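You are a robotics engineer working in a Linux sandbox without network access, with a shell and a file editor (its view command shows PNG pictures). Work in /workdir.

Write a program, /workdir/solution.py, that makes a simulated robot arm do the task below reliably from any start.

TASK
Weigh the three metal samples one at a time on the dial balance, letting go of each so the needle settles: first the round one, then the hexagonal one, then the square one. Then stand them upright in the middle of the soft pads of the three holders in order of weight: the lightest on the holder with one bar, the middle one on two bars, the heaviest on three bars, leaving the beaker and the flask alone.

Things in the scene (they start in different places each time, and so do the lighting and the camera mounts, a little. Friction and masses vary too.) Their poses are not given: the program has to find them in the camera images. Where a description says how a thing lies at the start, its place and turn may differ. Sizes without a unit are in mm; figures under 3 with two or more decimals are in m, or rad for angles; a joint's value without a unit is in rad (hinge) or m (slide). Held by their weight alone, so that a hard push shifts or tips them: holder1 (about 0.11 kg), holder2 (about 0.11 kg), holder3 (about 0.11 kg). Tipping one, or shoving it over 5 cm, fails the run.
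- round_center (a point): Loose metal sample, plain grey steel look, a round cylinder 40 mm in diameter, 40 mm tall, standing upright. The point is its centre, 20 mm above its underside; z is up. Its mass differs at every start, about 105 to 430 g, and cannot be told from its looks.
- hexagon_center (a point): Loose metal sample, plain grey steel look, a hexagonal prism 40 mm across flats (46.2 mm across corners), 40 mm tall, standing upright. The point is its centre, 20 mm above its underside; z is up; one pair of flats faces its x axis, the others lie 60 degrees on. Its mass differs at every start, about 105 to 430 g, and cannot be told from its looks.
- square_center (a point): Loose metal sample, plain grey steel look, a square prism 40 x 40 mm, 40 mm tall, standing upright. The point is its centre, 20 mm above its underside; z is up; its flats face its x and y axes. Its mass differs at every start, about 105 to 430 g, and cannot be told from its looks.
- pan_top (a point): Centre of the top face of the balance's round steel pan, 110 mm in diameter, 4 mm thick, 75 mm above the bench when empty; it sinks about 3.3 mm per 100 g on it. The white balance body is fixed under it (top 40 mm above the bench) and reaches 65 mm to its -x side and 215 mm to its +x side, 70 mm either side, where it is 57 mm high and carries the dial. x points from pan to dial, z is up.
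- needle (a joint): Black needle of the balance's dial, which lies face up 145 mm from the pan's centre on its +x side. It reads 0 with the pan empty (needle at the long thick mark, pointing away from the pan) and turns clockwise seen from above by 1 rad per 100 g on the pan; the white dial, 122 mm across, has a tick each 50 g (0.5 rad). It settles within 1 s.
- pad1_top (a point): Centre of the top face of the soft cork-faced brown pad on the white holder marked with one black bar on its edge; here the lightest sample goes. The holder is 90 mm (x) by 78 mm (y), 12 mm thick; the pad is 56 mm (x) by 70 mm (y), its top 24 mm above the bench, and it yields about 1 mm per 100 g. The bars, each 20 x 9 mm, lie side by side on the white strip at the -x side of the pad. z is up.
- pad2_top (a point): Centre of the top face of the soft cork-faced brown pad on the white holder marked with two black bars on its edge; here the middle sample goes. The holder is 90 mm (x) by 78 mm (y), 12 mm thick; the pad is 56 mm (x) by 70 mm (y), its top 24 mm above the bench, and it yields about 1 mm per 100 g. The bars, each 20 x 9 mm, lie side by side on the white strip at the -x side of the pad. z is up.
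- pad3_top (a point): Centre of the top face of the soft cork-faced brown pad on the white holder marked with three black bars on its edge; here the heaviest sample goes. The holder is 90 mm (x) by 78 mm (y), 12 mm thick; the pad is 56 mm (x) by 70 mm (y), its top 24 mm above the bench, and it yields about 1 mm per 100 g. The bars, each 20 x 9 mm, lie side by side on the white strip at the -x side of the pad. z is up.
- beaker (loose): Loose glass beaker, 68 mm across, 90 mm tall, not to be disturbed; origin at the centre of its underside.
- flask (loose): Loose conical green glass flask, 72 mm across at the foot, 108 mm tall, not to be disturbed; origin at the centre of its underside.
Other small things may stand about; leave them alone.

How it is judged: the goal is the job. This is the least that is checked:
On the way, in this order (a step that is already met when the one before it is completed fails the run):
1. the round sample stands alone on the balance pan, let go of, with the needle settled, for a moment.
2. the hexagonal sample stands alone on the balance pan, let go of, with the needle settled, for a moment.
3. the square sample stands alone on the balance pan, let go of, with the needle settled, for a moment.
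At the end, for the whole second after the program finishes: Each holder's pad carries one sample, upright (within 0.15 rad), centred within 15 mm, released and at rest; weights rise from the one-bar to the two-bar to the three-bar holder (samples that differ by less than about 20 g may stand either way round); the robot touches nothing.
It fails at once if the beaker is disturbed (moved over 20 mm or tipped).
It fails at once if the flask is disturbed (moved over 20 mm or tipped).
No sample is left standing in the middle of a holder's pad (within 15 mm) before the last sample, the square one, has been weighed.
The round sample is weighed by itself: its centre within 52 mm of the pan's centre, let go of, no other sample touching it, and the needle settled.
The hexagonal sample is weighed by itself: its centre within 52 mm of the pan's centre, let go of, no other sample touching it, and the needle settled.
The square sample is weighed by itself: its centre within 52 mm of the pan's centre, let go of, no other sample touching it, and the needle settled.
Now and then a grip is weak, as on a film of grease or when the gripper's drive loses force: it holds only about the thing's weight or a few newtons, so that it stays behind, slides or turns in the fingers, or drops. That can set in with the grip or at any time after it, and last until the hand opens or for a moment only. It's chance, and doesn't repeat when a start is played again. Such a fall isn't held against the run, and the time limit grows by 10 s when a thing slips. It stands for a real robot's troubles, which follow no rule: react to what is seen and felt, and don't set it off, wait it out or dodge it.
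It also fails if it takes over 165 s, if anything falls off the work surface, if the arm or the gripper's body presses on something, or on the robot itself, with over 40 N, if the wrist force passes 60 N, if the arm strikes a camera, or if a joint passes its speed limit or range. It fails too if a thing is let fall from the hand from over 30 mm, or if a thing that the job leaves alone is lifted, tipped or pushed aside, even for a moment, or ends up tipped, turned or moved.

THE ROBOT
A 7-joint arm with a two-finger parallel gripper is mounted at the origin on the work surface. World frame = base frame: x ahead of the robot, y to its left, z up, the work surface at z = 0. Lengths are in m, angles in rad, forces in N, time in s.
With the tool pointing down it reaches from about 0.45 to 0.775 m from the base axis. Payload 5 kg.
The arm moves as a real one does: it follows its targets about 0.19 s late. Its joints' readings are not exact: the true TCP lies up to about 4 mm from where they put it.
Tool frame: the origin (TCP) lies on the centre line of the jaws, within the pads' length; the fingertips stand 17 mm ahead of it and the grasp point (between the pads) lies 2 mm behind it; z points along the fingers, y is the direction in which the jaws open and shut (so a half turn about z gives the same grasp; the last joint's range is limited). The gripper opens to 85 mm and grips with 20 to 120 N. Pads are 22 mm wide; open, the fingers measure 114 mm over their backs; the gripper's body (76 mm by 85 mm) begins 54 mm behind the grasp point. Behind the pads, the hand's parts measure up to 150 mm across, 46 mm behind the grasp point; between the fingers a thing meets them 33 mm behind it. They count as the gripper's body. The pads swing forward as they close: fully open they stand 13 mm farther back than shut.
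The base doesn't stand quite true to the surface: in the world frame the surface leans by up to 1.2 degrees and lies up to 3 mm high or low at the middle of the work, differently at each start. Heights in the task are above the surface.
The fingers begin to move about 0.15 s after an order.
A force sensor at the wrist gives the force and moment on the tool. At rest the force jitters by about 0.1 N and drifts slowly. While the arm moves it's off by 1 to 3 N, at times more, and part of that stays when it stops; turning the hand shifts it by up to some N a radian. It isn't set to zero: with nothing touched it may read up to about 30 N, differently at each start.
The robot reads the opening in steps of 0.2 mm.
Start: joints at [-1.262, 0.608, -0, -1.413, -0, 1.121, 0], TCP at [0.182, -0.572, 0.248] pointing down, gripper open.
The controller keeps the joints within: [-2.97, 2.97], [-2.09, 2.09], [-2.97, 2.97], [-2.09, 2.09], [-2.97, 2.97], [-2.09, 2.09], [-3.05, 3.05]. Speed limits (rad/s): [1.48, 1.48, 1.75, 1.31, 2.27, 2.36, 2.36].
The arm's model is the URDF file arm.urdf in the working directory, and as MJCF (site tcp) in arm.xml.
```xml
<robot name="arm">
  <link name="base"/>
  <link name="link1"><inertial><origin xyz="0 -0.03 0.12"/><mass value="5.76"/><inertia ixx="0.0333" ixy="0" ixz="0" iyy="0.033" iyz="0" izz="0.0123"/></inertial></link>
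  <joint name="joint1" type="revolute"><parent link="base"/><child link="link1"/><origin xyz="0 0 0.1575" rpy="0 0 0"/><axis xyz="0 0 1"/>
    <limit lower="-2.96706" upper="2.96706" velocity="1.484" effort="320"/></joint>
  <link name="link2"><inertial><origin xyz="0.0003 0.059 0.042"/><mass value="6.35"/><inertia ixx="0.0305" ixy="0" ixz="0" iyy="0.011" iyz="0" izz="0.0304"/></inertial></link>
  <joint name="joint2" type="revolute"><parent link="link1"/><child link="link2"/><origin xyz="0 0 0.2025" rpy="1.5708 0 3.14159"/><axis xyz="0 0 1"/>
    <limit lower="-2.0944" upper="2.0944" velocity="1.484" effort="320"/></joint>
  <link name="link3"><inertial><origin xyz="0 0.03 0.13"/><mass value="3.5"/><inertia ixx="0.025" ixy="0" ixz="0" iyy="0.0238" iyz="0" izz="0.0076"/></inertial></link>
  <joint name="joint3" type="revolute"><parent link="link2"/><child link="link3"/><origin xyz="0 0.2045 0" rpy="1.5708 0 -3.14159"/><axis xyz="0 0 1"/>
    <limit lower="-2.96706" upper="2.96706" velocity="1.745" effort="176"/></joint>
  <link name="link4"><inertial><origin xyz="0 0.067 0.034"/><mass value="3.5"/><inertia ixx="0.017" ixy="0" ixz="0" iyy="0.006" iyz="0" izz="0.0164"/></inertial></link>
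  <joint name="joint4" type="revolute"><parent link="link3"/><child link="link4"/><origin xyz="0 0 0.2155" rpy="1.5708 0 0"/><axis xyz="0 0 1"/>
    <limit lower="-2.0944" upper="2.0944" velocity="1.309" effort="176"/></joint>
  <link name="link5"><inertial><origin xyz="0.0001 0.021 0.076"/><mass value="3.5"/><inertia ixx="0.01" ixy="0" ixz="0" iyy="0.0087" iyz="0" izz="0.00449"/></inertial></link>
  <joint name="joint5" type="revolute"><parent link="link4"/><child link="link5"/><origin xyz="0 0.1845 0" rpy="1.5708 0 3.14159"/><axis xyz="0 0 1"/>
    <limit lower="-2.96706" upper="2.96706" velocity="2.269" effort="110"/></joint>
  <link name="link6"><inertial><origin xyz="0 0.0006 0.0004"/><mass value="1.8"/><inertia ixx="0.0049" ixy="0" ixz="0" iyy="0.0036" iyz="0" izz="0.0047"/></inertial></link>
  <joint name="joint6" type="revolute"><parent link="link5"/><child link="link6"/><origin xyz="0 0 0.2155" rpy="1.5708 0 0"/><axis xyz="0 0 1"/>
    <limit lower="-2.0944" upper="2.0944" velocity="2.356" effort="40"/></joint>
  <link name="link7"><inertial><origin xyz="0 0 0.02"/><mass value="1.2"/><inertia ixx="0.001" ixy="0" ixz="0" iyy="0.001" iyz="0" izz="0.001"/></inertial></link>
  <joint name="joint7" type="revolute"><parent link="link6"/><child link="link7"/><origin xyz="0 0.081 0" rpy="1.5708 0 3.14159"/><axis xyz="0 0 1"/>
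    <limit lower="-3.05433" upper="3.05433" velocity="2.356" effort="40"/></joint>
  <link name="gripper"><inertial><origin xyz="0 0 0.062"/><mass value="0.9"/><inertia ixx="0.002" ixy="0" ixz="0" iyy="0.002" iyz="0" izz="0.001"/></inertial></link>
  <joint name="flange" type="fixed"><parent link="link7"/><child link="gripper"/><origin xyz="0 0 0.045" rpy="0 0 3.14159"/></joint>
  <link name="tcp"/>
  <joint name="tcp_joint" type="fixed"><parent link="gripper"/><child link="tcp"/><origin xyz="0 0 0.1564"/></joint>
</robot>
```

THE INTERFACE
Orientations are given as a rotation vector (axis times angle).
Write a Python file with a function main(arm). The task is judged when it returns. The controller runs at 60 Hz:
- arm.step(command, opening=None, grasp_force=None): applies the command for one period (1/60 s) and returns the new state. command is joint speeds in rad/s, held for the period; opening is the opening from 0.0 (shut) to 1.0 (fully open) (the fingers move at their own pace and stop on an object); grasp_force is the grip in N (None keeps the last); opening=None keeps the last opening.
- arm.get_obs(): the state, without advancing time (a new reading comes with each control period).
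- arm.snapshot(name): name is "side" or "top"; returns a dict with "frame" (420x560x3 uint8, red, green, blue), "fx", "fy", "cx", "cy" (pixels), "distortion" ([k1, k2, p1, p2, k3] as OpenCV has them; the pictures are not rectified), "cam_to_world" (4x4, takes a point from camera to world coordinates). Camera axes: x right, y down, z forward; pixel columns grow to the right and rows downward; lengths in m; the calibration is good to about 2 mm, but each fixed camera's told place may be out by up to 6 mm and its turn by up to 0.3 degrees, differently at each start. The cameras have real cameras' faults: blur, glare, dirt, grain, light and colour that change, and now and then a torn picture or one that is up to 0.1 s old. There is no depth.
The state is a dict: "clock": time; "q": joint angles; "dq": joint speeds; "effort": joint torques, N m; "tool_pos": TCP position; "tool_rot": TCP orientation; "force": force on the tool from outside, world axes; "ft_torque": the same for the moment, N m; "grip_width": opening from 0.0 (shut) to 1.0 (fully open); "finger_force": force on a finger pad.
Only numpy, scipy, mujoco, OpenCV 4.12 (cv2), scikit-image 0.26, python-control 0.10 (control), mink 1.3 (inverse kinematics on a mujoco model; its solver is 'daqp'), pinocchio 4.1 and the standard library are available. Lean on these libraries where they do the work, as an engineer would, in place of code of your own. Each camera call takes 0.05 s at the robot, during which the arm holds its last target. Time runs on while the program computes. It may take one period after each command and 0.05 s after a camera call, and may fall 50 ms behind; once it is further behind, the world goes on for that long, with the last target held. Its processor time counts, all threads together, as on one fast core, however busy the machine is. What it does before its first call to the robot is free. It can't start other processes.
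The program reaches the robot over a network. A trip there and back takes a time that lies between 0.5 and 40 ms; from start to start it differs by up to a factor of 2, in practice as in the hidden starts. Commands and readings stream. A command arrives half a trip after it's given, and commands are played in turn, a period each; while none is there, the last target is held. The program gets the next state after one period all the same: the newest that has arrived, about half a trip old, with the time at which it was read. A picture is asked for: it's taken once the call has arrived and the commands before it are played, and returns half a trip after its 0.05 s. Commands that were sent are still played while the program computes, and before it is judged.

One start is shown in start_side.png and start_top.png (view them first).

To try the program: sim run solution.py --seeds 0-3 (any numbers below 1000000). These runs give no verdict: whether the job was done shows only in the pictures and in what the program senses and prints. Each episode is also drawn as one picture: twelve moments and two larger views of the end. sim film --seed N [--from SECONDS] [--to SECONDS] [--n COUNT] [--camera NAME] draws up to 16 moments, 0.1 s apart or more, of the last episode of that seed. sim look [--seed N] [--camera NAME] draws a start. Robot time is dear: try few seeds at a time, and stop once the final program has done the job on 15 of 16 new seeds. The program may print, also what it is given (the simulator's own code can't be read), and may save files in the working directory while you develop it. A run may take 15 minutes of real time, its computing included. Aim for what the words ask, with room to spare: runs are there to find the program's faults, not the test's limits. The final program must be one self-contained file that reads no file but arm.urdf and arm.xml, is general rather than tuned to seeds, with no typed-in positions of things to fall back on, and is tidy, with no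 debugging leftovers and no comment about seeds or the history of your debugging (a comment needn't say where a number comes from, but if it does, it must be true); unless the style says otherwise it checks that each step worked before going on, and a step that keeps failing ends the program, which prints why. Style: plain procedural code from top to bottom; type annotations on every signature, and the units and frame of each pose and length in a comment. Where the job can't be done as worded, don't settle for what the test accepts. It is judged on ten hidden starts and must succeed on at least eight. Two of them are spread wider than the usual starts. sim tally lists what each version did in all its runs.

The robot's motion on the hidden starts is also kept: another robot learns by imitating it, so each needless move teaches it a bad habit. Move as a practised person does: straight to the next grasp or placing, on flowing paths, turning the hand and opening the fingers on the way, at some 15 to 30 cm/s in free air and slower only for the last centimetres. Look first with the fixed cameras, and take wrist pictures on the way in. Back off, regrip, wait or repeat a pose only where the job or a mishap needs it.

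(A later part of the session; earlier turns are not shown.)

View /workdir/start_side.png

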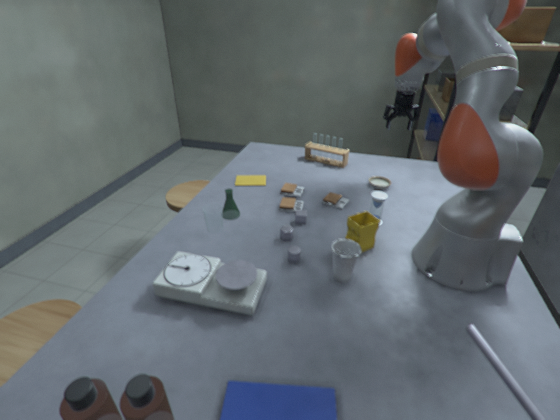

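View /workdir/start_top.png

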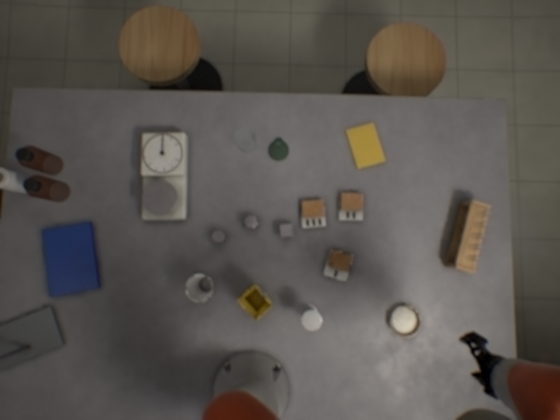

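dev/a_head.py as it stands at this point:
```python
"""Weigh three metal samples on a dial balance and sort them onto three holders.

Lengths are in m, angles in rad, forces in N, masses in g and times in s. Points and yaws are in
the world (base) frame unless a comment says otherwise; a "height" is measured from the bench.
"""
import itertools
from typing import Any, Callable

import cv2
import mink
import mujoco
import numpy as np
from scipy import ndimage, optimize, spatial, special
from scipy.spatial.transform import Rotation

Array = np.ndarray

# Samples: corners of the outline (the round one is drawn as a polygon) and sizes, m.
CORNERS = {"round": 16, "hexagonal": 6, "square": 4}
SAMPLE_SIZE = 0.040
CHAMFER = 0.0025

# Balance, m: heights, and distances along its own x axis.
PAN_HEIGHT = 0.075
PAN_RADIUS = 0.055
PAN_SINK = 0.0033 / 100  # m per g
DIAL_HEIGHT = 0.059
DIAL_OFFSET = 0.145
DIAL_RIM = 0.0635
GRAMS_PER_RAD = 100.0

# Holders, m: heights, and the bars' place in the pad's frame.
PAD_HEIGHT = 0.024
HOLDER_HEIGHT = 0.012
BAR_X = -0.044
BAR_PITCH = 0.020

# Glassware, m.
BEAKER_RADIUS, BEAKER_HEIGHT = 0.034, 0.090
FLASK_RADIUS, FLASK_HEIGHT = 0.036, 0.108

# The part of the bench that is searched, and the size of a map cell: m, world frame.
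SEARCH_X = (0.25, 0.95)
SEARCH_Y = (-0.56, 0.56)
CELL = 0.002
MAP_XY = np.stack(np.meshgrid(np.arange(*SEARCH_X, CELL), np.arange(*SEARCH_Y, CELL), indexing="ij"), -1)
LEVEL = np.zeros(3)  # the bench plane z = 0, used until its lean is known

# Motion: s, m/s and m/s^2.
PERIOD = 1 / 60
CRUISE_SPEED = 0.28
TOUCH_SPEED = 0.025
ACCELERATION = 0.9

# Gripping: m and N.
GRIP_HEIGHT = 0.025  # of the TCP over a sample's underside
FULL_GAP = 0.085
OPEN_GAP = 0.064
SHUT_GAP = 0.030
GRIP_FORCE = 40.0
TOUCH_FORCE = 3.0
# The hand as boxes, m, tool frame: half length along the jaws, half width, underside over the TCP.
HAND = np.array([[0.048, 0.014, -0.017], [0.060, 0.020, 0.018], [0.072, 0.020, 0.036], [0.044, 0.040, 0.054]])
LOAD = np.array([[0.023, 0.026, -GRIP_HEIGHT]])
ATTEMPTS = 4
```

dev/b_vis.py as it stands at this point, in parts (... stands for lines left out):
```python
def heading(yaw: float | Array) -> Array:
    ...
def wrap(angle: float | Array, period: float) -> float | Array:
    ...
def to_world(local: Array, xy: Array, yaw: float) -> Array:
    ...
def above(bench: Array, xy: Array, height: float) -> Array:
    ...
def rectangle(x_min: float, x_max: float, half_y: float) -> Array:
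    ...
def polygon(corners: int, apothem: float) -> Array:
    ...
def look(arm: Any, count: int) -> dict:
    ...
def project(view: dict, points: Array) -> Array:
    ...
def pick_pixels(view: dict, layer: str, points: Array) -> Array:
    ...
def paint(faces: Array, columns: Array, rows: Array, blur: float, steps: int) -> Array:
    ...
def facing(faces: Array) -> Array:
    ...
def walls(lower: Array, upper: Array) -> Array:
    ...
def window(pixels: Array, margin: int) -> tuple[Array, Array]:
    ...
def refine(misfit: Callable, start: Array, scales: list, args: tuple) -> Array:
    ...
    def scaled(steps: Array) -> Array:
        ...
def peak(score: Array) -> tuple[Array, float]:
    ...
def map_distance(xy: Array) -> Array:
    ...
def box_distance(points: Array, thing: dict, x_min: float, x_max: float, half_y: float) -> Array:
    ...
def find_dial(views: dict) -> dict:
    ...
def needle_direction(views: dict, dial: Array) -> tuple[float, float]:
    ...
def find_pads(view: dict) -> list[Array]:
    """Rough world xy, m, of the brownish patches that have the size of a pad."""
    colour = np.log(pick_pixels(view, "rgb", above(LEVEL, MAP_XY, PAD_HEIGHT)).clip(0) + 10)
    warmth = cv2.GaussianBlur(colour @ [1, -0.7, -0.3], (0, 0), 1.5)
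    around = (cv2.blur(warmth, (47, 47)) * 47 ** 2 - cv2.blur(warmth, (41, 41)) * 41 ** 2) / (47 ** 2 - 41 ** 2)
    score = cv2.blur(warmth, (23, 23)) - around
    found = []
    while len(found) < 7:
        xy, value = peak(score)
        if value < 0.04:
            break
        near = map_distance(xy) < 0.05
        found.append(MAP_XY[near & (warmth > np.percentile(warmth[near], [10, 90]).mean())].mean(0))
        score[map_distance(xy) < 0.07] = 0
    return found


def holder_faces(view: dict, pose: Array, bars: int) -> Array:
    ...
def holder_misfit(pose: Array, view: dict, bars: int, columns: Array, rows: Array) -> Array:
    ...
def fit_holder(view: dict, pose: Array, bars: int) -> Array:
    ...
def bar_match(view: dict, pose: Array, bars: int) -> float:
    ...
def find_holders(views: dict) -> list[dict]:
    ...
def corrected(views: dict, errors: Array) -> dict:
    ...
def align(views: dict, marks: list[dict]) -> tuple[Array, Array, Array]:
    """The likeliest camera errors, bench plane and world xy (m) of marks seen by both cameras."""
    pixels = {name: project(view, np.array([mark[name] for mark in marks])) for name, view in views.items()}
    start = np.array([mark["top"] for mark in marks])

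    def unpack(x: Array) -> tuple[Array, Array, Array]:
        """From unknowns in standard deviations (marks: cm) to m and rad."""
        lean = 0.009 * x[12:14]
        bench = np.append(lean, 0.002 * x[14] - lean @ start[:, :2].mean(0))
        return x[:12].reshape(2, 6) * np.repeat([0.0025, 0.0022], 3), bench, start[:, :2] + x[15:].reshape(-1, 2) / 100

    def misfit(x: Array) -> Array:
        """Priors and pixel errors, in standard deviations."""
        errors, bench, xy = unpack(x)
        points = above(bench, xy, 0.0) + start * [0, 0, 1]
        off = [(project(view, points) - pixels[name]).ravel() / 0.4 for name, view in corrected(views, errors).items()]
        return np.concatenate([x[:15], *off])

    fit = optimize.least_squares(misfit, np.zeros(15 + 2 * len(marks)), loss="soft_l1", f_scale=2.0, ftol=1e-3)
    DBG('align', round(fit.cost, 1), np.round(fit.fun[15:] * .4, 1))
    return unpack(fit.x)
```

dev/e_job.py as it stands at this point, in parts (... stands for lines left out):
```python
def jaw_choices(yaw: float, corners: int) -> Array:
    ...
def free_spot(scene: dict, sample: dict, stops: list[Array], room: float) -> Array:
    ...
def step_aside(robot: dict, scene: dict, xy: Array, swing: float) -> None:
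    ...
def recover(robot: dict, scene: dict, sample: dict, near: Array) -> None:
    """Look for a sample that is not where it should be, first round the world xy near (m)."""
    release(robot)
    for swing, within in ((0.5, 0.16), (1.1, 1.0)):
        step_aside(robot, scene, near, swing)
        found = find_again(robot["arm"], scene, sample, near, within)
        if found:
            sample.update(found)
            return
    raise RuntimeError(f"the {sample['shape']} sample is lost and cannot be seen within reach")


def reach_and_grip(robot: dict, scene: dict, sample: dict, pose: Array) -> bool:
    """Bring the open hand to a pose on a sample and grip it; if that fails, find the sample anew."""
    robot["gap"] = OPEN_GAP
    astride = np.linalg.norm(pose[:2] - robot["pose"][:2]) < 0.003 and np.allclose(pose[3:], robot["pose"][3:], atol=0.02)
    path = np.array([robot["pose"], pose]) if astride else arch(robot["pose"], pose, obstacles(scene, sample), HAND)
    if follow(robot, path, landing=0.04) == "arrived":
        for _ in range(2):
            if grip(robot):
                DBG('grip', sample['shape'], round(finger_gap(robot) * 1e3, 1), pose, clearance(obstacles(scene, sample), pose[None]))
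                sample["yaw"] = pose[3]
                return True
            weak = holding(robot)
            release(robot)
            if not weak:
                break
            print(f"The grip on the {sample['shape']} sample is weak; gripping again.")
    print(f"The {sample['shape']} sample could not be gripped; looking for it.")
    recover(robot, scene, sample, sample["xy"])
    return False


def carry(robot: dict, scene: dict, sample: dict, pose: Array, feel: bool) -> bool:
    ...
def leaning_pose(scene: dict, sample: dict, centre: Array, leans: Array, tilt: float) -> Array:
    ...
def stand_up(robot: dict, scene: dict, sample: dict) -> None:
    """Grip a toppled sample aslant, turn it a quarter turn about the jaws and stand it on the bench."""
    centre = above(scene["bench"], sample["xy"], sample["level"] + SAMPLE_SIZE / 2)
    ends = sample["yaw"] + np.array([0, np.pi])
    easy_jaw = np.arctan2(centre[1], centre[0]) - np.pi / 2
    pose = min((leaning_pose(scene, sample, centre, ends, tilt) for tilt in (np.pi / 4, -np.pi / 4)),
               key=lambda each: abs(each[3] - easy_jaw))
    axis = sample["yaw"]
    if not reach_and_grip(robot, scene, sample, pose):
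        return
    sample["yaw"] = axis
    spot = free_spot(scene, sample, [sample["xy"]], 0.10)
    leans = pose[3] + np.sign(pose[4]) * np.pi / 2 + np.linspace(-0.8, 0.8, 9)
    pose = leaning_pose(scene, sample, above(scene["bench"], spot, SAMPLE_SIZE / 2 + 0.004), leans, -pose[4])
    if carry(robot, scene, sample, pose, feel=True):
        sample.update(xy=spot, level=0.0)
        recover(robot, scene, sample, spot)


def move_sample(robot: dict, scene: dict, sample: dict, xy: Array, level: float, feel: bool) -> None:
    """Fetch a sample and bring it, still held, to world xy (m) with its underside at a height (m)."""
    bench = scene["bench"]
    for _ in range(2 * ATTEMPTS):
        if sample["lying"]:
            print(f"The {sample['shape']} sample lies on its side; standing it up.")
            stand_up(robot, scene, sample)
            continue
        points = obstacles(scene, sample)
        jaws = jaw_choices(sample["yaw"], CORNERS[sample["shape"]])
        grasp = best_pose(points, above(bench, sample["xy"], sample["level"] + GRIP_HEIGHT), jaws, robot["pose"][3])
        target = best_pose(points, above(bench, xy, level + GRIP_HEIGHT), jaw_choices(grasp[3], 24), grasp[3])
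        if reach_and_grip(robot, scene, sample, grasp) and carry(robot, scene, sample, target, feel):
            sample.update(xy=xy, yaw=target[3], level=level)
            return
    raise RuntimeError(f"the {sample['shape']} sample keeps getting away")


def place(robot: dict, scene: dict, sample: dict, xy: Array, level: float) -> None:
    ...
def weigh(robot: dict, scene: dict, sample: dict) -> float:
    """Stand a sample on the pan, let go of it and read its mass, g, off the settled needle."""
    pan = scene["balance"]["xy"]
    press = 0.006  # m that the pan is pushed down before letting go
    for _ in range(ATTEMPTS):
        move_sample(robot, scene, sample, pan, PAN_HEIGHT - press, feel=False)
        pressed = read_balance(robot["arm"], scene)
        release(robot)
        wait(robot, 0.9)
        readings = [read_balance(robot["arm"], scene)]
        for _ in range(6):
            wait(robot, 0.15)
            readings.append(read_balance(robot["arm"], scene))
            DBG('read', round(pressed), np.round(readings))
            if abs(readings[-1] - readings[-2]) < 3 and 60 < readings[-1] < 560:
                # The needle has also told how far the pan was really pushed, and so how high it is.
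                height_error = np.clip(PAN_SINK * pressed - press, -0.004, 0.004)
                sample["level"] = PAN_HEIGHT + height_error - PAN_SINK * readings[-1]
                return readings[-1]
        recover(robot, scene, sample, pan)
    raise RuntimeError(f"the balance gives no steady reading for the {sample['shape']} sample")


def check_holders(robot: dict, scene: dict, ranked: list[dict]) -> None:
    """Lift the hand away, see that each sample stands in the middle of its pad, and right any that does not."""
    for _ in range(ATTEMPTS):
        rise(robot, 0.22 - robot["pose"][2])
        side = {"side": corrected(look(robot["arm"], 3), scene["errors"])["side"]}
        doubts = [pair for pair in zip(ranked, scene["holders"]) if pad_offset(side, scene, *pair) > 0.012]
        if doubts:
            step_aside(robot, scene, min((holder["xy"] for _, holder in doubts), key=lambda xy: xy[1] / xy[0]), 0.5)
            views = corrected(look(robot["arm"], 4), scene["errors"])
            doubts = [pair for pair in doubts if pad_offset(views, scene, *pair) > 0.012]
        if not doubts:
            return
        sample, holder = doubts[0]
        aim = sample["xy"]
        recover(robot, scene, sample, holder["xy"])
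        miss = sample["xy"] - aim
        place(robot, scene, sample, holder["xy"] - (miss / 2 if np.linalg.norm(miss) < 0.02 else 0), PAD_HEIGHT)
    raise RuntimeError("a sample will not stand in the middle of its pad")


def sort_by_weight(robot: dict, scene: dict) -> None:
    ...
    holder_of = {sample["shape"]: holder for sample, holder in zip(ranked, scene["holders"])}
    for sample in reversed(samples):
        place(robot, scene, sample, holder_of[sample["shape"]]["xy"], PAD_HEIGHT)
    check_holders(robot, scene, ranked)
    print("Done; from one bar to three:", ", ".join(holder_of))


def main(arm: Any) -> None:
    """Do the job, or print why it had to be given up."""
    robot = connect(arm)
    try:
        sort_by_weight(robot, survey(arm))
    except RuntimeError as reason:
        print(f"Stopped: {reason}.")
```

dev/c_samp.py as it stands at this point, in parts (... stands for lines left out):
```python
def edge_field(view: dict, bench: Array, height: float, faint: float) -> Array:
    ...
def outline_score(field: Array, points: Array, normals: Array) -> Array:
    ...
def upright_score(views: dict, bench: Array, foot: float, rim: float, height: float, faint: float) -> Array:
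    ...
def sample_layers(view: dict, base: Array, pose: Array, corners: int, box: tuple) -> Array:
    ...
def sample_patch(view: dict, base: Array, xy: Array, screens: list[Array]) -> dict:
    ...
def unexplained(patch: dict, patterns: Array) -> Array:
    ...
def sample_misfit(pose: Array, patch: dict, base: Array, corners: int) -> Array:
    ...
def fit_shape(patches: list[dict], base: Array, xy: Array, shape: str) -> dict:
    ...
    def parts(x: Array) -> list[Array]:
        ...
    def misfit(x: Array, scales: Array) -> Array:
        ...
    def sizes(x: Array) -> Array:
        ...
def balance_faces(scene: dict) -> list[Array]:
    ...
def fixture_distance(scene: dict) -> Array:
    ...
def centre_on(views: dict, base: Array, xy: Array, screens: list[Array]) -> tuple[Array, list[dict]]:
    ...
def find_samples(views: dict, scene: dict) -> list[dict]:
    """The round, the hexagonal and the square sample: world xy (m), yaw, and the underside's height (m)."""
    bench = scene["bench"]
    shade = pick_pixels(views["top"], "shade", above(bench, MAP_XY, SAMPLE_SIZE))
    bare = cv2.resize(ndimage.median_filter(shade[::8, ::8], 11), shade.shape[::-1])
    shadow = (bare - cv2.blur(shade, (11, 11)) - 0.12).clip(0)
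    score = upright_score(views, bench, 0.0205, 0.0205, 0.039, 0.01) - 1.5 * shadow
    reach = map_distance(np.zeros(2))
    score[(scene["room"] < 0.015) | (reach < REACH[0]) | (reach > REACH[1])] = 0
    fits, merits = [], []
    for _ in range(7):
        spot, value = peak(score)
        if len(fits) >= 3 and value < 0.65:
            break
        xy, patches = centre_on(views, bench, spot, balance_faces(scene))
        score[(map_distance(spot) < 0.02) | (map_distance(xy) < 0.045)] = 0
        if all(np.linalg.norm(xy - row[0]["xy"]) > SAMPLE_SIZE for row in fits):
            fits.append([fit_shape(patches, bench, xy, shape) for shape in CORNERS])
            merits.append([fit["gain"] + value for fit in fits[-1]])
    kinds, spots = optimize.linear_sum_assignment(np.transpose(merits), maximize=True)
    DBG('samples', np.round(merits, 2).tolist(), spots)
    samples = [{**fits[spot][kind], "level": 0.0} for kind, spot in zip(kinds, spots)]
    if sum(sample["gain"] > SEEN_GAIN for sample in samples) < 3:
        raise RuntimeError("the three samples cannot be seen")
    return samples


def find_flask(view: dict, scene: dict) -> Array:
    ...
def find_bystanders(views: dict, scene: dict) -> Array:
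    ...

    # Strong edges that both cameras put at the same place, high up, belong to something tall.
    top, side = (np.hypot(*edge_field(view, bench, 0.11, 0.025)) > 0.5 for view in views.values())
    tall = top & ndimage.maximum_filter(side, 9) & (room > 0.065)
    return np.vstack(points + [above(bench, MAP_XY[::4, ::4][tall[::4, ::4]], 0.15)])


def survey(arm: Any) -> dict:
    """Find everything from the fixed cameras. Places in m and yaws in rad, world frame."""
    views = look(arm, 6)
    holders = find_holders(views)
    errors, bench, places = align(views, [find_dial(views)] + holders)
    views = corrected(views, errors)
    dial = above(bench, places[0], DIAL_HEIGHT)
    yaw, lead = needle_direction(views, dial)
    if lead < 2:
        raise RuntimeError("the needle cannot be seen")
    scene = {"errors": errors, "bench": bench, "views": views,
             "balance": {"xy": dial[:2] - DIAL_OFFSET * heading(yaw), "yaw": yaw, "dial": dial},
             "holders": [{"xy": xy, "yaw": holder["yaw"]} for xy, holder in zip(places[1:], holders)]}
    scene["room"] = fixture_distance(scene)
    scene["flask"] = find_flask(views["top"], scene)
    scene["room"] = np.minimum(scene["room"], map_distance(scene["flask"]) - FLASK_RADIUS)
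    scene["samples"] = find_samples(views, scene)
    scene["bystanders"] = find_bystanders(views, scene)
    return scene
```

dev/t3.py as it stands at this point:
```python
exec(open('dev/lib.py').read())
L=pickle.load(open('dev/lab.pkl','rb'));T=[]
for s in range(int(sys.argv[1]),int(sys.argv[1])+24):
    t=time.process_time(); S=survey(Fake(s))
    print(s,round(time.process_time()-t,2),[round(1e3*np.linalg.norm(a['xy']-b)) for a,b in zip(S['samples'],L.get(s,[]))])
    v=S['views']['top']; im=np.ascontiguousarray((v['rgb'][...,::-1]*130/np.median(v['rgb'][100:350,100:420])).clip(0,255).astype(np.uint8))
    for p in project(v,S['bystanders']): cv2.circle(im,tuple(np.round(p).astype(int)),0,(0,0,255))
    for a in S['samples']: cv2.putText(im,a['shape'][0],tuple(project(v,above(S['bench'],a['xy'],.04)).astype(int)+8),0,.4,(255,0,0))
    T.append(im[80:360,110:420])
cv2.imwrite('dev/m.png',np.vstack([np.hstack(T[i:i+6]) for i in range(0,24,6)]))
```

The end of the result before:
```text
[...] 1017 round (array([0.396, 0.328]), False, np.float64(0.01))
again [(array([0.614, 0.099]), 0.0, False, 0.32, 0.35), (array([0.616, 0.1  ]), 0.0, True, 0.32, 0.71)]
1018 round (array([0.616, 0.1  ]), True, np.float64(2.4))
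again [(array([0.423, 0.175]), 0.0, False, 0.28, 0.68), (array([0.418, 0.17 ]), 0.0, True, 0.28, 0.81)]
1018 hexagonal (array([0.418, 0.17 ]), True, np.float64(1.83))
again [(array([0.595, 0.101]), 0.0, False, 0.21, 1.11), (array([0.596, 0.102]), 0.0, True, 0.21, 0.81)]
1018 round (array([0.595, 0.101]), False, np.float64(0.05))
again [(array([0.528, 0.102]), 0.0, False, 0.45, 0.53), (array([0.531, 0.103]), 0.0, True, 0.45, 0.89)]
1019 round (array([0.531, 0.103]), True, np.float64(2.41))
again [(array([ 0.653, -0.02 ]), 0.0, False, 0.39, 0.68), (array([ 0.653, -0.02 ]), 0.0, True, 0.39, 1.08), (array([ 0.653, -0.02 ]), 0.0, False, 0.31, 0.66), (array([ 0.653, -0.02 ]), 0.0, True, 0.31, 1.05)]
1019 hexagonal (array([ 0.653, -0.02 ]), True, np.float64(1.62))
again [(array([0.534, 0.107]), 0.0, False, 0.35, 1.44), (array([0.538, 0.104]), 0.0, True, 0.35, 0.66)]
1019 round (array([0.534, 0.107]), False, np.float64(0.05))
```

```bash
cd /workdir; python - <<'E'
exec(open('dev/ed.py').read())
rep('dev/a_head.py','(-0.56, 0.56)','(-0.60, 0.60)')
f='dev/b_vis.py'
rep(f,'''        return np.concatenate([x[:15], *off])''','''        return np.concatenate([x[:15], 3 * np.tanh(np.concatenate(off) / 3)])''')
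rep(f,', loss="soft_l1", f_scale=2.0, ftol=1e-3',', ftol=1e-3')
rep(f,'''    fit = optimize.least_squares(misfit, np.zeros(15 + 2 * len(marks)), ftol=1e-3)
    DBG('align', round(fit.cost, 1), np.round(fit.fun[15:] * .4, 1))
''','''    start_x = np.zeros(15 + 2 * len(marks))
    fit = optimize.least_squares(misfit, start_x, ftol=1e-3, args=(None,))
    if fit.cost > 12:  # a mark may be partly hidden from the side: leave out the one that fits worst
        fit = min((optimize.least_squares(misfit, start_x, ftol=1e-3, args=(k,)) for k in range(len(marks))),
                  key=lambda each: each.cost)
''')
rep(f,'''    def misfit(x: Array) -> Array:
        """Priors and pixel errors, in standard deviations."""''','''    def misfit(x: Array, hidden: int | None) -> Array:
        """Priors and pixel errors, in standard deviations, without the side view of a hidden mark."""''')
rep(f,'''        off = [(project(view, points) - pixels[name]).ravel() / 0.4 for name, view in corrected(views, errors).items()]
        return np.concatenate([x[:15], 3 * np.tanh(np.concatenate(off) / 3)])''','''        top, side = ((project(view, points) - pixels[name]) / 0.4 for name, view in corrected(views, errors).items())
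        return np.concatenate([x[:15], top.ravel(), side[np.arange(len(marks)) != hidden].ravel()])''')
rep(f,'len(found) < 7','len(found) < 8')
f='dev/d_move.py'
rep(f,'start[:2]), 0.045)','start[:2]), 0.03 if loaded else 0.045)')
rep(f,'''    legs = np.array(list(itertools.product(np.arange(0, 0.2, 0.005), repeat=2))) + [0.035 * loaded, 0.035 * low_end]
''','''    shortest = [0.035, 0.025] if loaded else [0.0, 0.035 * low_end]  # m straight up and straight down
    legs = np.mgrid[:40, :40].reshape(2, -1).T * 0.005 + shortest
''')
rep('dev/a_head.py','import itertools\n','')
f='dev/e_job.py'
setfn(f,'felt_correction','''
def felt_shift(scene: dict) -> Array:
    """World xy shift, m, from where the cameras put things to where the fingers have found them."""
    jaws = np.reshape(scene["jaws"], (-1, 2))
    return np.linalg.solve(jaws.T @ jaws + 0.25 * np.eye(2), jaws.T @ scene["offsets"])
''')
rep(f,'''        target[:2] += felt_correction(scene, target[3])
''','''        # Only the shift along the jaws counts: across them the sample is held off-centre by as much.
        target[:2] += heading(target[3]) * (felt_shift(scene) @ heading(target[3]))
''')
rep(f,'centre = above(scene["bench"], sample["xy"], sample','centre = above(scene["bench"], sample["xy"] + felt_shift(scene), sample')
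rep(f,'''        if found:
            sample.update(found)
''','''        for _ in range(ATTEMPTS if found and found["lying"] and found["shape"] == "round" else 0):  # it may be rolling
            before, found = found["xy"], find_again(robot["arm"], scene, sample, found["xy"], 0.16)
            if not found or np.linalg.norm(found["xy"] - before) < 0.004:
                break
        if found:
            sample.update(found)
''')
rep(f,'''            if grip(robot):
''','''            if grip(robot):
                if finger_gap(robot) > SAMPLE_SIZE + 0.003 and not sample["lying"]:
                    break
''')
rep(f,'''    print(f"The {sample['shape']} sample could not be gripped; looking for it.")
    recover(robot, scene, sample, sample["xy"])
''','''    if holding(robot) and not sample["strayed"]:
        print(f"The {sample['shape']} sample is held by its corners; turning to its flats.")
        release(robot)
        sample.update(yaw=pose[3] + np.pi / CORNERS[sample["shape"]], felt=False, strayed=True)
    else:
        print(f"The {sample['shape']} sample could not be gripped; looking for it.")
        recover(robot, scene, sample, sample["xy"])
''')
rep('dev/c_samp.py','"level": level, "fresh"','"level": level, "strayed": True, "fresh"'); rep('dev/c_samp.py','"level": 0.0}','"level": 0.0, "strayed": False}')
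rep(f,'''level: float, feel: bool) -> None:
    """Fetch a sample and set it down, not yet let go of, at world xy (m) with its underside at a height (m)."""''','''level: float, feel: bool, slack: float) -> None:
    """Fetch a sample and set it down, not yet let go of, at world xy (m) with its underside at a height (m).

    One that slips out and comes to stand within slack metres of there is left so.
    """''')
rep(f,'< 0.007 and abs(sample["level"] - level) < 0.01:\n            return  # it has slipped into place','< slack and abs(sample["level"] - level) < 0.01:\n            return')
rep(f,'0.0005, feel=False)','0.0005, feel=False, slack=0.02)'); rep(f,'PAD_HEIGHT, feel=True)','PAD_HEIGHT, feel=True, slack=0.006)'); rep(f,'press, feel=False)','press, feel=False, slack=0.025)')
rep(f,'''                # The needle has also told how far the pan was really pushed, and so how high it is.
                height_error = np.clip(PAN_SINK * pressed - press, -0.004, 0.004)
                sample["level"] = PAN_HEIGHT + height_error - PAN_SINK * readings[-1]
''','''                sample["level"] = pan_height - PAN_SINK * readings[-1]
''')
rep(f,'''        pressed = read_balance(robot["arm"], scene)
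''','''        # The needle tells how far the pan is pushed down, and so its true height, unless the sample has slid.
        underside = robot["pose"][2] - above(scene["bench"], pan, GRIP_HEIGHT)[2]
        pan_height = underside + PAN_SINK * read_balance(robot["arm"], scene)
        if abs(pan_height - PAN_HEIGHT) > 0.007:
            pan_height = PAN_HEIGHT
''')
rep(f,"round(pressed)","round(pan_height * 1e3, 1)")
rep(f,'pad_offset(side, scene, *pair) > 0.012','pad_offset(side, scene, *pair) > 0.014')
setfn(f,'main','''
def main(arm: Any) -> None:
    """Do the job, or print why it had to be given up."""
    robot = connect(arm)
    try:
        try:
            scene = survey(arm, 6)
        except RuntimeError as reason:
            print(f"Looking again: {reason}.")
            scene = survey(arm, 16)
        sort_by_weight(robot, scene)
    except RuntimeError as reason:
        print(f"Stopped: {reason}.")
''')
rep('dev/c_samp.py','''def survey(arm: Any) -> dict:
    """Find everything from the fixed cameras. Places in m and yaws in rad, world frame."""
    views = look(arm, 6)''','''def survey(arm: Any, pictures: int) -> dict:
    """The scene, from some pictures per camera. Places in m and yaws in rad, world frame."""
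    views = look(arm, pictures)''')
rep('dev/a_head.py','''measured from the bench.
''','''measured from the bench.
An "extent" is a rectangle (least x, greatest x, half its width in y) in a thing's own frame.

A sample is a dict: its "shape", world "xy" and "yaw", the height of its underside ("level"),
whether it is "lying" on its side, has been "felt" by the fingers since it was last seen, or has
ever "strayed" from what was expected, and, once weighed, its "mass".
''')
E
sed -i 's/survey(Fake(s))/survey(Fake(s),6)/' dev/t[345].py
cat > dev/build.sh <<'E'
cat dev/[a-e]_*.py | grep -v '^ *DBG' > solution.py
cat dev/[a-e]_*.py dev/dbg.py > dev/try.py
E
sh dev/build.sh; awk 'length>120{print FILENAME": "FNR}' solution.py; wc -l solution.py
export OPENBLAS_NUM_THREADS=1; python - <<'E'
exec(open('dev/lib.py').read())
VERB[0]=False
for s in (0,9):
    V=look(Fake(s),6);M=[find_dial(V)]+find_holders(V);a=align(V,M);M[1]['side']=M[1]['side']+[.015,.02,0];b=align(V,M);print(a[1],b[1],np.abs(a[2]-b[2]).max())
E
sed -n '/^# -* paths/,$p' solution.py
```

```text
solution.py: 407
solution.py: 794
1173 solution.py
[ 0.003  0.011 -0.001] [ 0.003  0.01  -0.001] 0.0005378588045140686
[-0.007 -0.006  0.002] [-0.003 -0.005 -0.   ] 0.0012169753213882584
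# ---------------------------------------------------------------- paths
# A hand pose is [x, y, z, jaw, tilt]: the TCP in the world frame (m), the world yaw of the
# direction in which the jaws shut, and the hand's lean about that direction (rad).

def obstacles(scene: dict, moved: dict | None) -> Array:
    """World points, m, on the upper edges of everything but the sample that is being moved."""
    bench = scene["bench"]
    outlines = balance_faces(scene)
    for holder in scene["holders"]:
        outlines += [above(bench, to_world(rectangle(*extent), holder["xy"], holder["yaw"]), height)
                     for extent, height in ((HOLDER_EXTENT, HOLDER_HEIGHT), (PAD_EXTENT, PAD_HEIGHT))]
    for sample in scene["samples"]:
        if sample is not moved:
            corners = to_world(polygon(min(CORNERS[sample["shape"]], 8), SAMPLE_SIZE / 2), sample["xy"], sample["yaw"])
            outlines.append(above(bench, corners, sample["level"] + SAMPLE_SIZE))
    points = [scene["bystanders"]]
    for outline in outlines:
        following = np.roll(outline, -1, 0)
        count = int(np.linalg.norm(following - outline, axis=1).max() / 0.012) + 1
        points.append(np.linspace(outline, following, count, endpoint=False).reshape(-1, 3))
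    return np.vstack(points)


def side_gaps(points: Array, poses: Array, boxes: Array) -> Array:
    """Level distance, m, by (pose, box, point), from boxes on the hand to world points."""
    offsets = points[None, :, :2] - poses[:, None, :2]
    along, across = (np.abs(offsets @ heading(poses[:, 3] + turn)[..., None]).swapaxes(1, 2) for turn in (0, np.pi / 2))
    return np.maximum(along - boxes[:, :1], across - boxes[:, 1:2])


def clearance(points: Array, poses: Array) -> Array:
    """For each hand pose, the level distance, m, to the nearest world point high enough to be hit."""
    in_reach = points[:, 2] > poses[:, 2, None, None] + HAND[:, 2:] - 0.003
    return np.where(in_reach, side_gaps(points, poses, HAND), 1.0).min((1, 2))


def best_pose(points: Array, place: Array, jaws: Array, jaw_now: float) -> Array:
    """The hand pose at a world place (m) whose jaw yaw, out of jaws, has room and needs least turning."""
    wrist = np.arctan2(place[1], place[0]) - jaws - np.pi / 2
    poses = np.array([[*place, jaw, 0.0] for jaw in jaws])
    merit = np.minimum(clearance(points, poses), 0.022) - 0.004 * np.abs(jaws - jaw_now) - (np.abs(wrist) > 2.7)
    return poses[np.argmax(merit)]


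def arch(start: Array, end: Array, points: Array, loaded: bool) -> Array:
    """Hand poses from start to end: up, over the world points (m) in a low arch, and straight down."""
    t = np.linspace(0, 1, 61)
    progress = t * t * (3 - 2 * t)
    poses = start + progress[:, None] * (end - start)
    radii = np.hypot(poses[:, 0], poses[:, 1])
    bulge = progress * (1 - progress)
    outward = ((min(0.45, radii[0], radii[-1]) - radii)[1:-1] / bulge[1:-1]).max().clip(0)
    poses[:, :2] *= (1 + outward * bulge / radii)[:, None]  # stay within the arm's reach

    boxes = np.vstack([HAND, LOAD]) if loaded else HAND
    gaps = side_gaps(points, poses[::2], boxes)
    tops = points[:, 2] - boxes[:, 2:]
    margins = np.clip(np.minimum(gaps[0], gaps[-1]) - 0.002, 0.003, 0.02)
    needed = np.where(gaps < margins, tops + 0.02, 0).max((1, 2))
    needed = np.interp(t, t[::2], ndimage.maximum_filter1d(needed, 3))

    low_start, low_end = start[2] < FREE_HEIGHT - 0.05, end[2] < FREE_HEIGHT - 0.05
    curve = min(0.35 * np.linalg.norm(end[:2] - start[:2]), 0.03 if loaded else 0.045)
    poses[:, 2] += 3 * t * (1 - t) * curve * ((1 - t) * low_start + t * low_end)
    shortest = [0.035, 0.025] if loaded else [0.0, 0.035 * low_end]  # m straight up and straight down
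    legs = np.mgrid[:40, :40].reshape(2, -1).T * 0.005 + shortest
    heights = poses[:, 2] + legs @ np.array([1 - progress, progress])
    poses[:, 2] = heights[np.argmin(legs.sum(1) + 100 * (needed - heights).clip(0).max(1))]
    return np.vstack([start, poses, end])


def timed(path: Array, landing: list[tuple[float, float]]) -> Array:
    """One hand pose per period along a path of poses; landing: (m left, m/s) pairs that limit the speed."""
    metric = np.array([1, 1, 1, 0.2, 0.3])  # m of path per m or rad
    lengths = np.append(0, np.cumsum(np.linalg.norm(np.diff(path, axis=0) * metric, axis=1) + 1e-9))
    stations, step = np.linspace(0, lengths[-1], int(lengths[-1] / 0.001) + 5, retstep=True)
    poses = np.array([np.interp(stations, lengths, column) for column in path.T]).T
    bends = np.linalg.norm(np.gradient(np.gradient(poses[:, :3], step, axis=0), step, axis=0), axis=1)
    squares = np.minimum(CRUISE_SPEED ** 2, ACCELERATION / (ndimage.gaussian_filter1d(bends, 4) + 1e-6))
    squares = np.minimum(squares, np.interp(lengths[-1] - stations, *zip(*landing)) ** 2)
    squares[[0, -1]] = 0
    gained = 2 * ACCELERATION * stations
    squares = np.minimum(np.minimum.accumulate(squares - gained) + gained,
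                         np.minimum.accumulate((squares + gained)[::-1])[::-1] - gained)
    speeds = np.sqrt(squares.clip(0))
    times = np.append(0, np.cumsum(2 * step / (speeds[1:] + speeds[:-1])))
    ticks = np.arange(-2 * PERIOD, times[-1] + 3 * PERIOD, PERIOD)
    poses = np.array([np.interp(ticks, times, column) for column in poses.T]).T
    return ndimage.uniform_filter1d(poses, 5, axis=0, mode="nearest")


# ---------------------------------------------------------------- the arm

def hand_turn(pose: Array) -> Array:
    """Rotation matrix, tool frame to world frame, of a hand pose."""
    return Rotation.from_euler("ZY", [pose[3] - np.pi / 2, np.pi + pose[4]]).as_matrix()


def connect(arm: Any) -> dict:
    """The robot's record: its kinematic model, the commanded pose and finger gap (m), and its readings."""
    model = mujoco.MjModel.from_xml_path("arm.xml")
    posture = mink.PostureTask(model, cost=[0, 0, 0.02, 0, 0, 0, 0])
    posture.set_target(np.zeros(7))
    speeds = {f"joint{k + 1}": 0.8 * limit for k, limit in enumerate([1.48, 1.48, 1.75, 1.31, 2.27, 2.36, 2.36])}
    limits = [mink.ConfigurationLimit(model, gain=0.3, min_distance_from_limits=0.02), mink.VelocityLimit(model, speeds)]
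    state = arm.get_obs()
    joints = np.array(state["q"])
    return {"arm": arm, "joints": mink.Configuration(model, joints), "limits": limits, "states": [state],
            "tasks": [mink.FrameTask("tcp", "site", position_cost=1.0, orientation_cost=0.1), posture],
            "pose": np.array([*state["tool_pos"], joints[0] - joints[6] - np.pi / 2, 0.0]), "gap": FULL_GAP}


def tick(robot: dict, pose: Array) -> None:
    """Command a hand pose, and the current finger gap, for one period."""
    turn = mink.SO3.from_matrix(hand_turn(pose))
    robot["tasks"][0].set_target(mink.SE3.from_rotation_and_translation(turn, pose[:3]))
    speeds = mink.solve_ik(robot["joints"], robot["tasks"], PERIOD, "daqp", damping=1e-5, limits=robot["limits"])
    robot["joints"].integrate_inplace(speeds, PERIOD)
    robot["pose"] = pose
    robot["states"].append(robot["arm"].step(speeds, robot["gap"] / FULL_GAP, GRIP_FORCE))


def wait(robot: dict, seconds: float) -> None:
    """Hold the commanded pose."""
    for _ in range(round(seconds / PERIOD)):
        tick(robot, robot["pose"])


def settle(robot: dict, within: float) -> None:
    """Wait, for up to a second, until the TCP has come within some metres of the commanded place."""
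    for _ in range(60):
        if np.linalg.norm(robot["states"][-1]["tool_pos"] - robot["pose"][:3]) < within:
            break
        tick(robot, robot["pose"])


def finger_gap(robot: dict) -> float:
    """The measured gap between the pads, m."""
    return robot["states"][-1]["grip_width"] * FULL_GAP


def holding(robot: dict) -> bool:
    """Whether the fingers are shut on something of a sample's size."""
    return HELD_GAP[0] < finger_gap(robot) < HELD_GAP[1]


def force_change(robot: dict) -> Array:
    """The wrist force, N, world axes, less what it was a moment ago."""
    forces = np.array([state["force"] for state in robot["states"][-45:]])
    return forces[-2:].mean(0) - np.median(forces[:20], 0)


def ease_grip(robot: dict) -> None:
    """Steer the finger gap for one period towards the eased grip force, slowly, as the fingers answer late."""
    force = robot["states"][-1]["finger_force"]
    if robot["gap"] == SHUT_GAP:
        robot["gap"] = finger_gap(robot) - 0.0002 + 1.2e-5 * (force - GRIP_FORCE)
    robot["gap"] += PERIOD * np.clip(5e-5 * (force - EASED_FORCE), -0.0005, 0.0005)


def dropped(robot: dict) -> bool:
    """Whether the fingers have lost the sample that they held."""
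    unloaded = all(state["finger_force"] < 0.2 for state in robot["states"][-8:])
    return finger_gap(robot) < HELD_GAP[0] or (unloaded and robot["gap"] > SHUT_GAP)


def follow(robot: dict, path: Array, landing: list[tuple[float, float]], load_to: Array | None = None) -> str:
    """Move along hand poses; the outcome is "arrived", "touched" or "lost".

    landing: as for timed; load_to: with a sample in hand, the world place, m, of the TCP when it stands.
    """
    poses = timed(path, landing)
    first_gap = finger_gap(robot)
    for k, pose in enumerate(poses):
        tick(robot, pose)
        place = np.array(robot["states"][-1]["tool_pos"])
        if load_to is not None and dropped(robot):
            robot["lost_at"], robot["gap"] = place, OPEN_GAP
            for index in k + np.cumsum(np.linspace(1, 0, 15)):  # brake along the path
                tick(robot, np.array([np.interp(index, np.arange(len(poses)), column) for column in poses.T]))
            return "lost"
        lowering = load_to is not None and pose[2] < poses[max(k - 1, 0), 2]
        setting_down = lowering and np.linalg.norm(pose[:3] - load_to) < EASING_HEIGHT
        if setting_down:
            # Fingers that have crept together hold a sample that has slid far down: ease before it touches.
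            for _ in range(60 if robot["gap"] == SHUT_GAP and finger_gap(robot) < first_gap - 0.00025 else 0):
                ease_grip(robot)
                tick(robot, pose)
            ease_grip(robot)
        push = force_change(robot)
        limit = TOUCH_FORCE if setting_down and place[2] < load_to[2] + 0.012 else BUMP_FORCE
        if (k > 30 or setting_down) and (push[2] > limit or np.hypot(*push[:2]) > 1.5 * BUMP_FORCE):
            robot["pose"] = np.append(place + [0, 0, 0.0005], pose[3:])
            wait(robot, 0.1)
            return "touched"
    settle(robot, 0.002)
    return "arrived"


def grip(robot: dict) -> bool:
    """Shut the fingers; whether they press firmly on a sample."""
    robot["gap"] = SHUT_GAP
    for _ in range(60):
        wait(robot, PERIOD)
        if all(state["finger_force"] > GRIP_FORCE / 2 for state in robot["states"][-5:]):
            return holding(robot)
    return False


def release(robot: dict) -> None:
    """Open the fingers, and wait until they are clear of the sample."""
    robot["gap"] = OPEN_GAP
    for _ in range(120):
        wait(robot, PERIOD)
        if finger_gap(robot) > OPEN_GAP - 0.012:
            return
    raise RuntimeError("the fingers do not open")


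# ---------------------------------------------------------------- handling one sample

def jaw_choices(yaw: float, corners: int) -> Array:
    """World yaws, rad, over two whole turns, that face the flats of an outline turned by yaw."""
    return wrap(yaw, 2 * np.pi / corners) + np.arange(-corners, corners) * 2 * np.pi / corners


def free_spot(scene: dict, sample: dict, near: Array, room: float) -> Array:
    """The world xy, m, closest to near that is within easy reach and has some metres of bare bench round it."""
    spots = near + np.mgrid[-25:26, -25:26].reshape(2, -1).T * 0.01
    spots = spots[np.abs(np.linalg.norm(spots, axis=1) - 0.58) < 0.14]
    points = obstacles(scene, sample)
    gaps = (spatial.distance.cdist(spots, points[:, :2]) - 0.03 * (points[:, 2] > 0.052)).min(1)
    return spots[np.argmin(np.linalg.norm(spots - near, axis=1) + 50 * (room - gaps).clip(0))]


def note_first_contact(robot: dict, scene: dict) -> None:
    """Note how far along the jaws, m, the sample just gripped stood from where the cameras put it."""
    closing = robot["states"][-22:]
    jaw = heading(robot["pose"][3])
    pushes = np.array([state["force"][:2] for state in closing]) @ jaw
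    pushes -= np.median(pushes[:8])
    first = np.argmax([state["finger_force"] > 0.05 for state in closing])
    offset = (closing[first]["grip_width"] * FULL_GAP - finger_gap(robot)) / 2
    scene["jaws"].append(jaw)
    shove = pushes[first:max(first + 1, len(pushes) - 7)].sum()  # until the other finger arrives
    scene["offsets"].append(min(offset, 0.008) * np.clip(shove, -1, 1))


def felt_shift(scene: dict) -> Array:
    """World xy shift, m, from where the cameras put things to where the fingers have found them."""
    jaws = np.reshape(scene["jaws"], (-1, 2))
    return np.linalg.solve(jaws.T @ jaws + 0.25 * np.eye(2), jaws.T @ scene["offsets"])


def step_aside(robot: dict, scene: dict, xy: Array, swing: float) -> None:
    """Swing the arm some rad out of both cameras' lines of sight to world xy, m."""
    sight = (xy + scene["views"]["top"]["place"][:2]) / 2
    bearing = min(np.arctan2(xy[1], xy[0]), np.arctan2(sight[1], sight[0])) - swing
    pose = robot["pose"]
    aside = np.array([*0.55 * heading(bearing), FREE_HEIGHT, pose[3] + bearing - np.arctan2(pose[1], pose[0]), 0.0])
    follow(robot, arch(pose, aside, obstacles(scene, None), loaded=False), [(0.0, CRUISE_SPEED)])


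def recover(robot: dict, scene: dict, sample: dict, near: Array) -> None:
    """Look for a sample that has got away, first round the world xy near (m), and for any it may have hit."""
    release(robot)
    for swing, within in ((0.5, 0.16), (1.1, 1.0)):
        step_aside(robot, scene, near, swing)
        found = find_again(robot["arm"], scene, sample, near, within)
        for _ in range(ATTEMPTS if found and found["lying"] and found["shape"] == "round" else 0):  # it may be rolling
            before, found = found["xy"], find_again(robot["arm"], scene, sample, found["xy"], 0.16)
            if not found or np.linalg.norm(found["xy"] - before) < 0.004:
                break
        if found:
            sample.update(found)
            for other in scene["samples"]:
                if other is not sample and np.linalg.norm(other["xy"] - [near, sample["xy"]], axis=1).min() < 0.065:
                    other.update(find_again(robot["arm"], scene, other, other["xy"], 0.06) or {})
            return
    raise RuntimeError(f"the {sample['shape']} sample is lost and cannot be seen within reach")


def reach_and_grip(robot: dict, scene: dict, sample: dict, pose: Array) -> bool:
    """Bring the open hand to a pose on a sample and grip it; if that fails, find the sample anew."""
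    points = obstacles(scene, sample)
    if np.allclose(pose, robot["pose"], atol=0.02):
        path = np.array([robot["pose"], pose])
    else:
        path = arch(robot["pose"], pose, points, loaded=False)
        # Open so far that the fingers have as much room inside as outside.
        robot["gap"] = float(np.clip((SAMPLE_SIZE + OPEN_GAP) / 2 + clearance(points, pose[None])[0], 0.060, 0.076))
    if follow(robot, path, [(0.0, 0.04), (0.05, CRUISE_SPEED)]) == "arrived":
        for _ in range(2):
            if grip(robot):
                if finger_gap(robot) > SAMPLE_SIZE + 0.003 and not sample["lying"]:
                    break
                if not sample["felt"]:
                    note_first_contact(robot, scene)
                sample["felt"] = True
                return True
            weak = holding(robot)
            release(robot)
            if not weak:
                break
            print(f"The grip on the {sample['shape']} sample is weak; gripping again.")
    if holding(robot) and not sample["strayed"]:
        print(f"The {sample['shape']} sample is held by its corners; turning to its flats.")
        release(robot)
        sample.update(yaw=pose[3] + np.pi / CORNERS[sample["shape"]], felt=False, strayed=True)
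    else:
        print(f"The {sample['shape']} sample could not be gripped; looking for it.")
        recover(robot, scene, sample, sample["xy"])
    return False


def carry(robot: dict, scene: dict, sample: dict, pose: Array, feel: bool) -> bool:
    """Take the held sample to a hand pose; with feel, go on down until it is felt to stand.

    If it slips out on the way, find it anew and return False.
    """
    start = robot["pose"]
    beyond = 0.018 if feel else 0.0  # m
    landing = [(beyond + 0.002, TOUCH_SPEED), (beyond + 0.028, 0.045), (beyond + 0.06, CRUISE_SPEED)]
    for _ in range(2):
        path = arch(robot["pose"], pose, obstacles(scene, sample), loaded=True)
        path[-1, 2] -= beyond
        outcome = follow(robot, path, landing, load_to=pose[:3])
        if outcome == "lost":
            print(f"The {sample['shape']} sample slipped out of the fingers.")
            way = robot["lost_at"] - start[:3]
            if sample["lying"] or np.hypot(*way[:2]) > 0.007 or way[2] > 0.045:  # else it never left its place
                recover(robot, scene, sample, robot["lost_at"][:2])
            return False
        miss = robot["pose"] - pose
        if np.hypot(*miss[:2]) < 0.004 and miss[2] < 0.032 and (outcome == "touched" or not feel):
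            return True
    raise RuntimeError(f"the {sample['shape']} sample cannot be set down where it belongs")


def leaning_pose(scene: dict, sample: dict, centre: Array, leans: Array, tilt: float) -> Array:
    """A hand pose on a sample's centre (world, m), tilted by some rad towards the best of some world yaws."""
    points = obstacles(scene, sample)
    poses, merits = [], []
    for lean in leans:
        back = np.append(np.sin(abs(tilt)) * heading(lean), np.cos(tilt))  # from fingers to wrist
        bearing = np.arctan2(centre[1], centre[0])
        jaw = bearing - np.pi / 2 + wrap(lean + np.sign(tilt) * np.pi / 2 - bearing + np.pi / 2, 2 * np.pi)
        poses.append(np.array([*(centre + 0.011 * back), jaw, tilt]))
        room = spatial.distance.cdist(centre + np.outer([0.06, 0.11, 0.16, 0.22], back), points).min()
        stretch = abs(np.linalg.norm((centre + 0.29 * back)[:2]) - 0.6)
        merits.append(min(room, 0.09) - 2 * max(stretch - 0.17, 0) - 0.05 * stretch)
    return poses[np.argmax(merits)]


def stand_up(robot: dict, scene: dict, sample: dict) -> None:
    """Grip a toppled sample aslant, turn it a quarter turn about the jaws and stand it on the bench."""
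    centre = above(scene["bench"], sample["xy"] + felt_shift(scene), sample["level"] + SAMPLE_SIZE / 2)
    ends = sample["yaw"] + np.array([0, np.pi])
    easy_jaw = np.arctan2(centre[1], centre[0]) - np.pi / 2
    pose = min((leaning_pose(scene, sample, centre, ends, tilt) for tilt in (np.pi / 4, -np.pi / 4)),
               key=lambda each: abs(each[3] - easy_jaw))
    if not reach_and_grip(robot, scene, sample, pose):
        return
    spot = free_spot(scene, sample, sample["xy"], 0.10)
    leans = pose[3] + np.sign(pose[4]) * np.pi / 2 + np.linspace(-0.8, 0.8, 9)
    pose = leaning_pose(scene, sample, above(scene["bench"], spot, SAMPLE_SIZE / 2 + 0.004), leans, -pose[4])
    if carry(robot, scene, sample, pose, feel=True):
        sample.update(xy=spot, level=0.0)
        recover(robot, scene, sample, spot)


def move_sample(robot: dict, scene: dict, sample: dict, xy: Array, level: float, feel: bool, slack: float) -> None:
    """Fetch a sample and set it down, not yet let go of, at world xy (m) with its underside at a height (m).

    One that slips out and comes to stand within slack metres of there is left so.
    """
    bench = scene["bench"]
    for _ in range(2 * ATTEMPTS):
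        if sample["lying"]:
            print(f"The {sample['shape']} sample lies on its side; standing it up.")
            stand_up(robot, scene, sample)
            continue
        if np.linalg.norm(sample["xy"] - xy) < slack and abs(sample["level"] - level) < 0.01:
            return
        points = obstacles(scene, sample)
        astride = np.linalg.norm(sample["xy"] - robot["pose"][:2]) < 0.005 and sample["felt"]
        jaws = robot["pose"][3:4] if astride else jaw_choices(sample["yaw"], CORNERS[sample["shape"]])
        grasp = best_pose(points, above(bench, sample["xy"], sample["level"] + GRIP_HEIGHT), jaws, robot["pose"][3])
        if not reach_and_grip(robot, scene, sample, grasp):
            continue
        target = best_pose(points, above(bench, xy, level + GRIP_HEIGHT), jaw_choices(grasp[3], 24), grasp[3])
        # Only the shift along the jaws counts: across them the sample is held off-centre by as much.
        target[:2] += heading(target[3]) * (felt_shift(scene) @ heading(target[3]))
        if carry(robot, scene, sample, target, feel):
            sample.update(xy=target[:2], yaw=target[3], level=level)
            return
    raise RuntimeError(f"the {sample['shape']} sample keeps getting away")


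def put_back(robot: dict, scene: dict, sample: dict, start: Array) -> None:
    """Stand a sample on the bench at its start (world xy, m), or as near to it as leaves room to work."""
    move_sample(robot, scene, sample, free_spot(scene, sample, start, 0.07), 0.0005, feel=False, slack=0.02)
    release(robot)


def put_on_pad(robot: dict, scene: dict, sample: dict, holder: dict) -> None:
    """Stand a sample in the middle of a holder's pad and let go of it."""
    move_sample(robot, scene, sample, holder["xy"], PAD_HEIGHT, feel=True, slack=0.006)
    release(robot)


# ---------------------------------------------------------------- the job

def weigh(robot: dict, scene: dict, sample: dict) -> float:
    """Stand a sample on the pan, let go of it and read its mass, g, off the settled needle."""
    pan = scene["balance"]["xy"]
    press = 0.006  # m that the pan is pushed down before letting go
    for _ in range(ATTEMPTS):
        move_sample(robot, scene, sample, pan, PAN_HEIGHT - press, feel=False, slack=0.025)
        # The needle tells how far the pan is pushed down, and so its true height, unless the sample has slid.
        underside = robot["pose"][2] - above(scene["bench"], pan, GRIP_HEIGHT)[2]
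        pan_height = underside + PAN_SINK * read_balance(robot["arm"], scene)
        if abs(pan_height - PAN_HEIGHT) > 0.007:
            pan_height = PAN_HEIGHT
        release(robot)
        wait(robot, 0.9)
        readings = [read_balance(robot["arm"], scene)]
        for _ in range(6):
            wait(robot, 0.15)
            readings.append(read_balance(robot["arm"], scene))
            if abs(readings[-1] - readings[-2]) < 3 and 60 < readings[-1] < 560:
                sample["level"] = pan_height - PAN_SINK * readings[-1]
                return readings[-1]
        recover(robot, scene, sample, pan)
    raise RuntimeError(f"the balance gives no steady reading for the {sample['shape']} sample")


def check_holders(robot: dict, scene: dict, ranked: list[dict]) -> None:
    """Lift the hand away, see that each sample stands in the middle of its pad, and right any that does not."""
    for _ in range(ATTEMPTS):
        lifted = np.array([*robot["pose"][:2], FREE_HEIGHT, *robot["pose"][3:]])
        follow(robot, np.array([robot["pose"], lifted]), [(0.0, CRUISE_SPEED)])
        side = {"side": corrected(look(robot["arm"], 3), scene["errors"])["side"]}
        doubts = [pair for pair in zip(ranked, scene["holders"]) if pad_offset(side, scene, *pair) > 0.014]
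        if doubts:
            step_aside(robot, scene, min((holder["xy"] for _, holder in doubts), key=lambda xy: xy[1] / xy[0]), 0.5)
            views = corrected(look(robot["arm"], 4), scene["errors"])
            doubts = [pair for pair in doubts if pad_offset(views, scene, *pair) > 0.012]
        if not doubts:
            return
        sample, holder = doubts[0]
        recover(robot, scene, sample, holder["xy"])
        put_on_pad(robot, scene, sample, holder)
    raise RuntimeError("a sample will not stand in the middle of its pad")


def sort_by_weight(robot: dict, scene: dict) -> None:
    """Weigh the samples in turn, putting back all but the last, then fill the holders."""
    samples = scene["samples"]
    for sample, start in zip(samples, scene["starts"]):
        sample["mass"] = weigh(robot, scene, sample)
        print(f"The {sample['shape']} sample weighs {sample['mass']:.0f} g.")
        if sample is not samples[-1]:
            put_back(robot, scene, sample, start)
    ranked = sorted(samples, key=lambda sample: sample["mass"])
    holder_of = {sample["shape"]: holder for sample, holder in zip(ranked, scene["holders"])}
    for sample in reversed(samples):
        put_on_pad(robot, scene, sample, holder_of[sample["shape"]])
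    check_holders(robot, scene, ranked)
    print("Done; from one bar to three:", ", ".join(holder_of))


def main(arm: Any) -> None:
    """Do the job, or print why it had to be given up."""
    robot = connect(arm)
    try:
        try:
            scene = survey(arm, 6)
        except RuntimeError as reason:
            print(f"Looking again: {reason}.")
            scene = survey(arm, 16)
        sort_by_weight(robot, scene)
    except RuntimeError as reason:
        print(f"Stopped: {reason}.")
```

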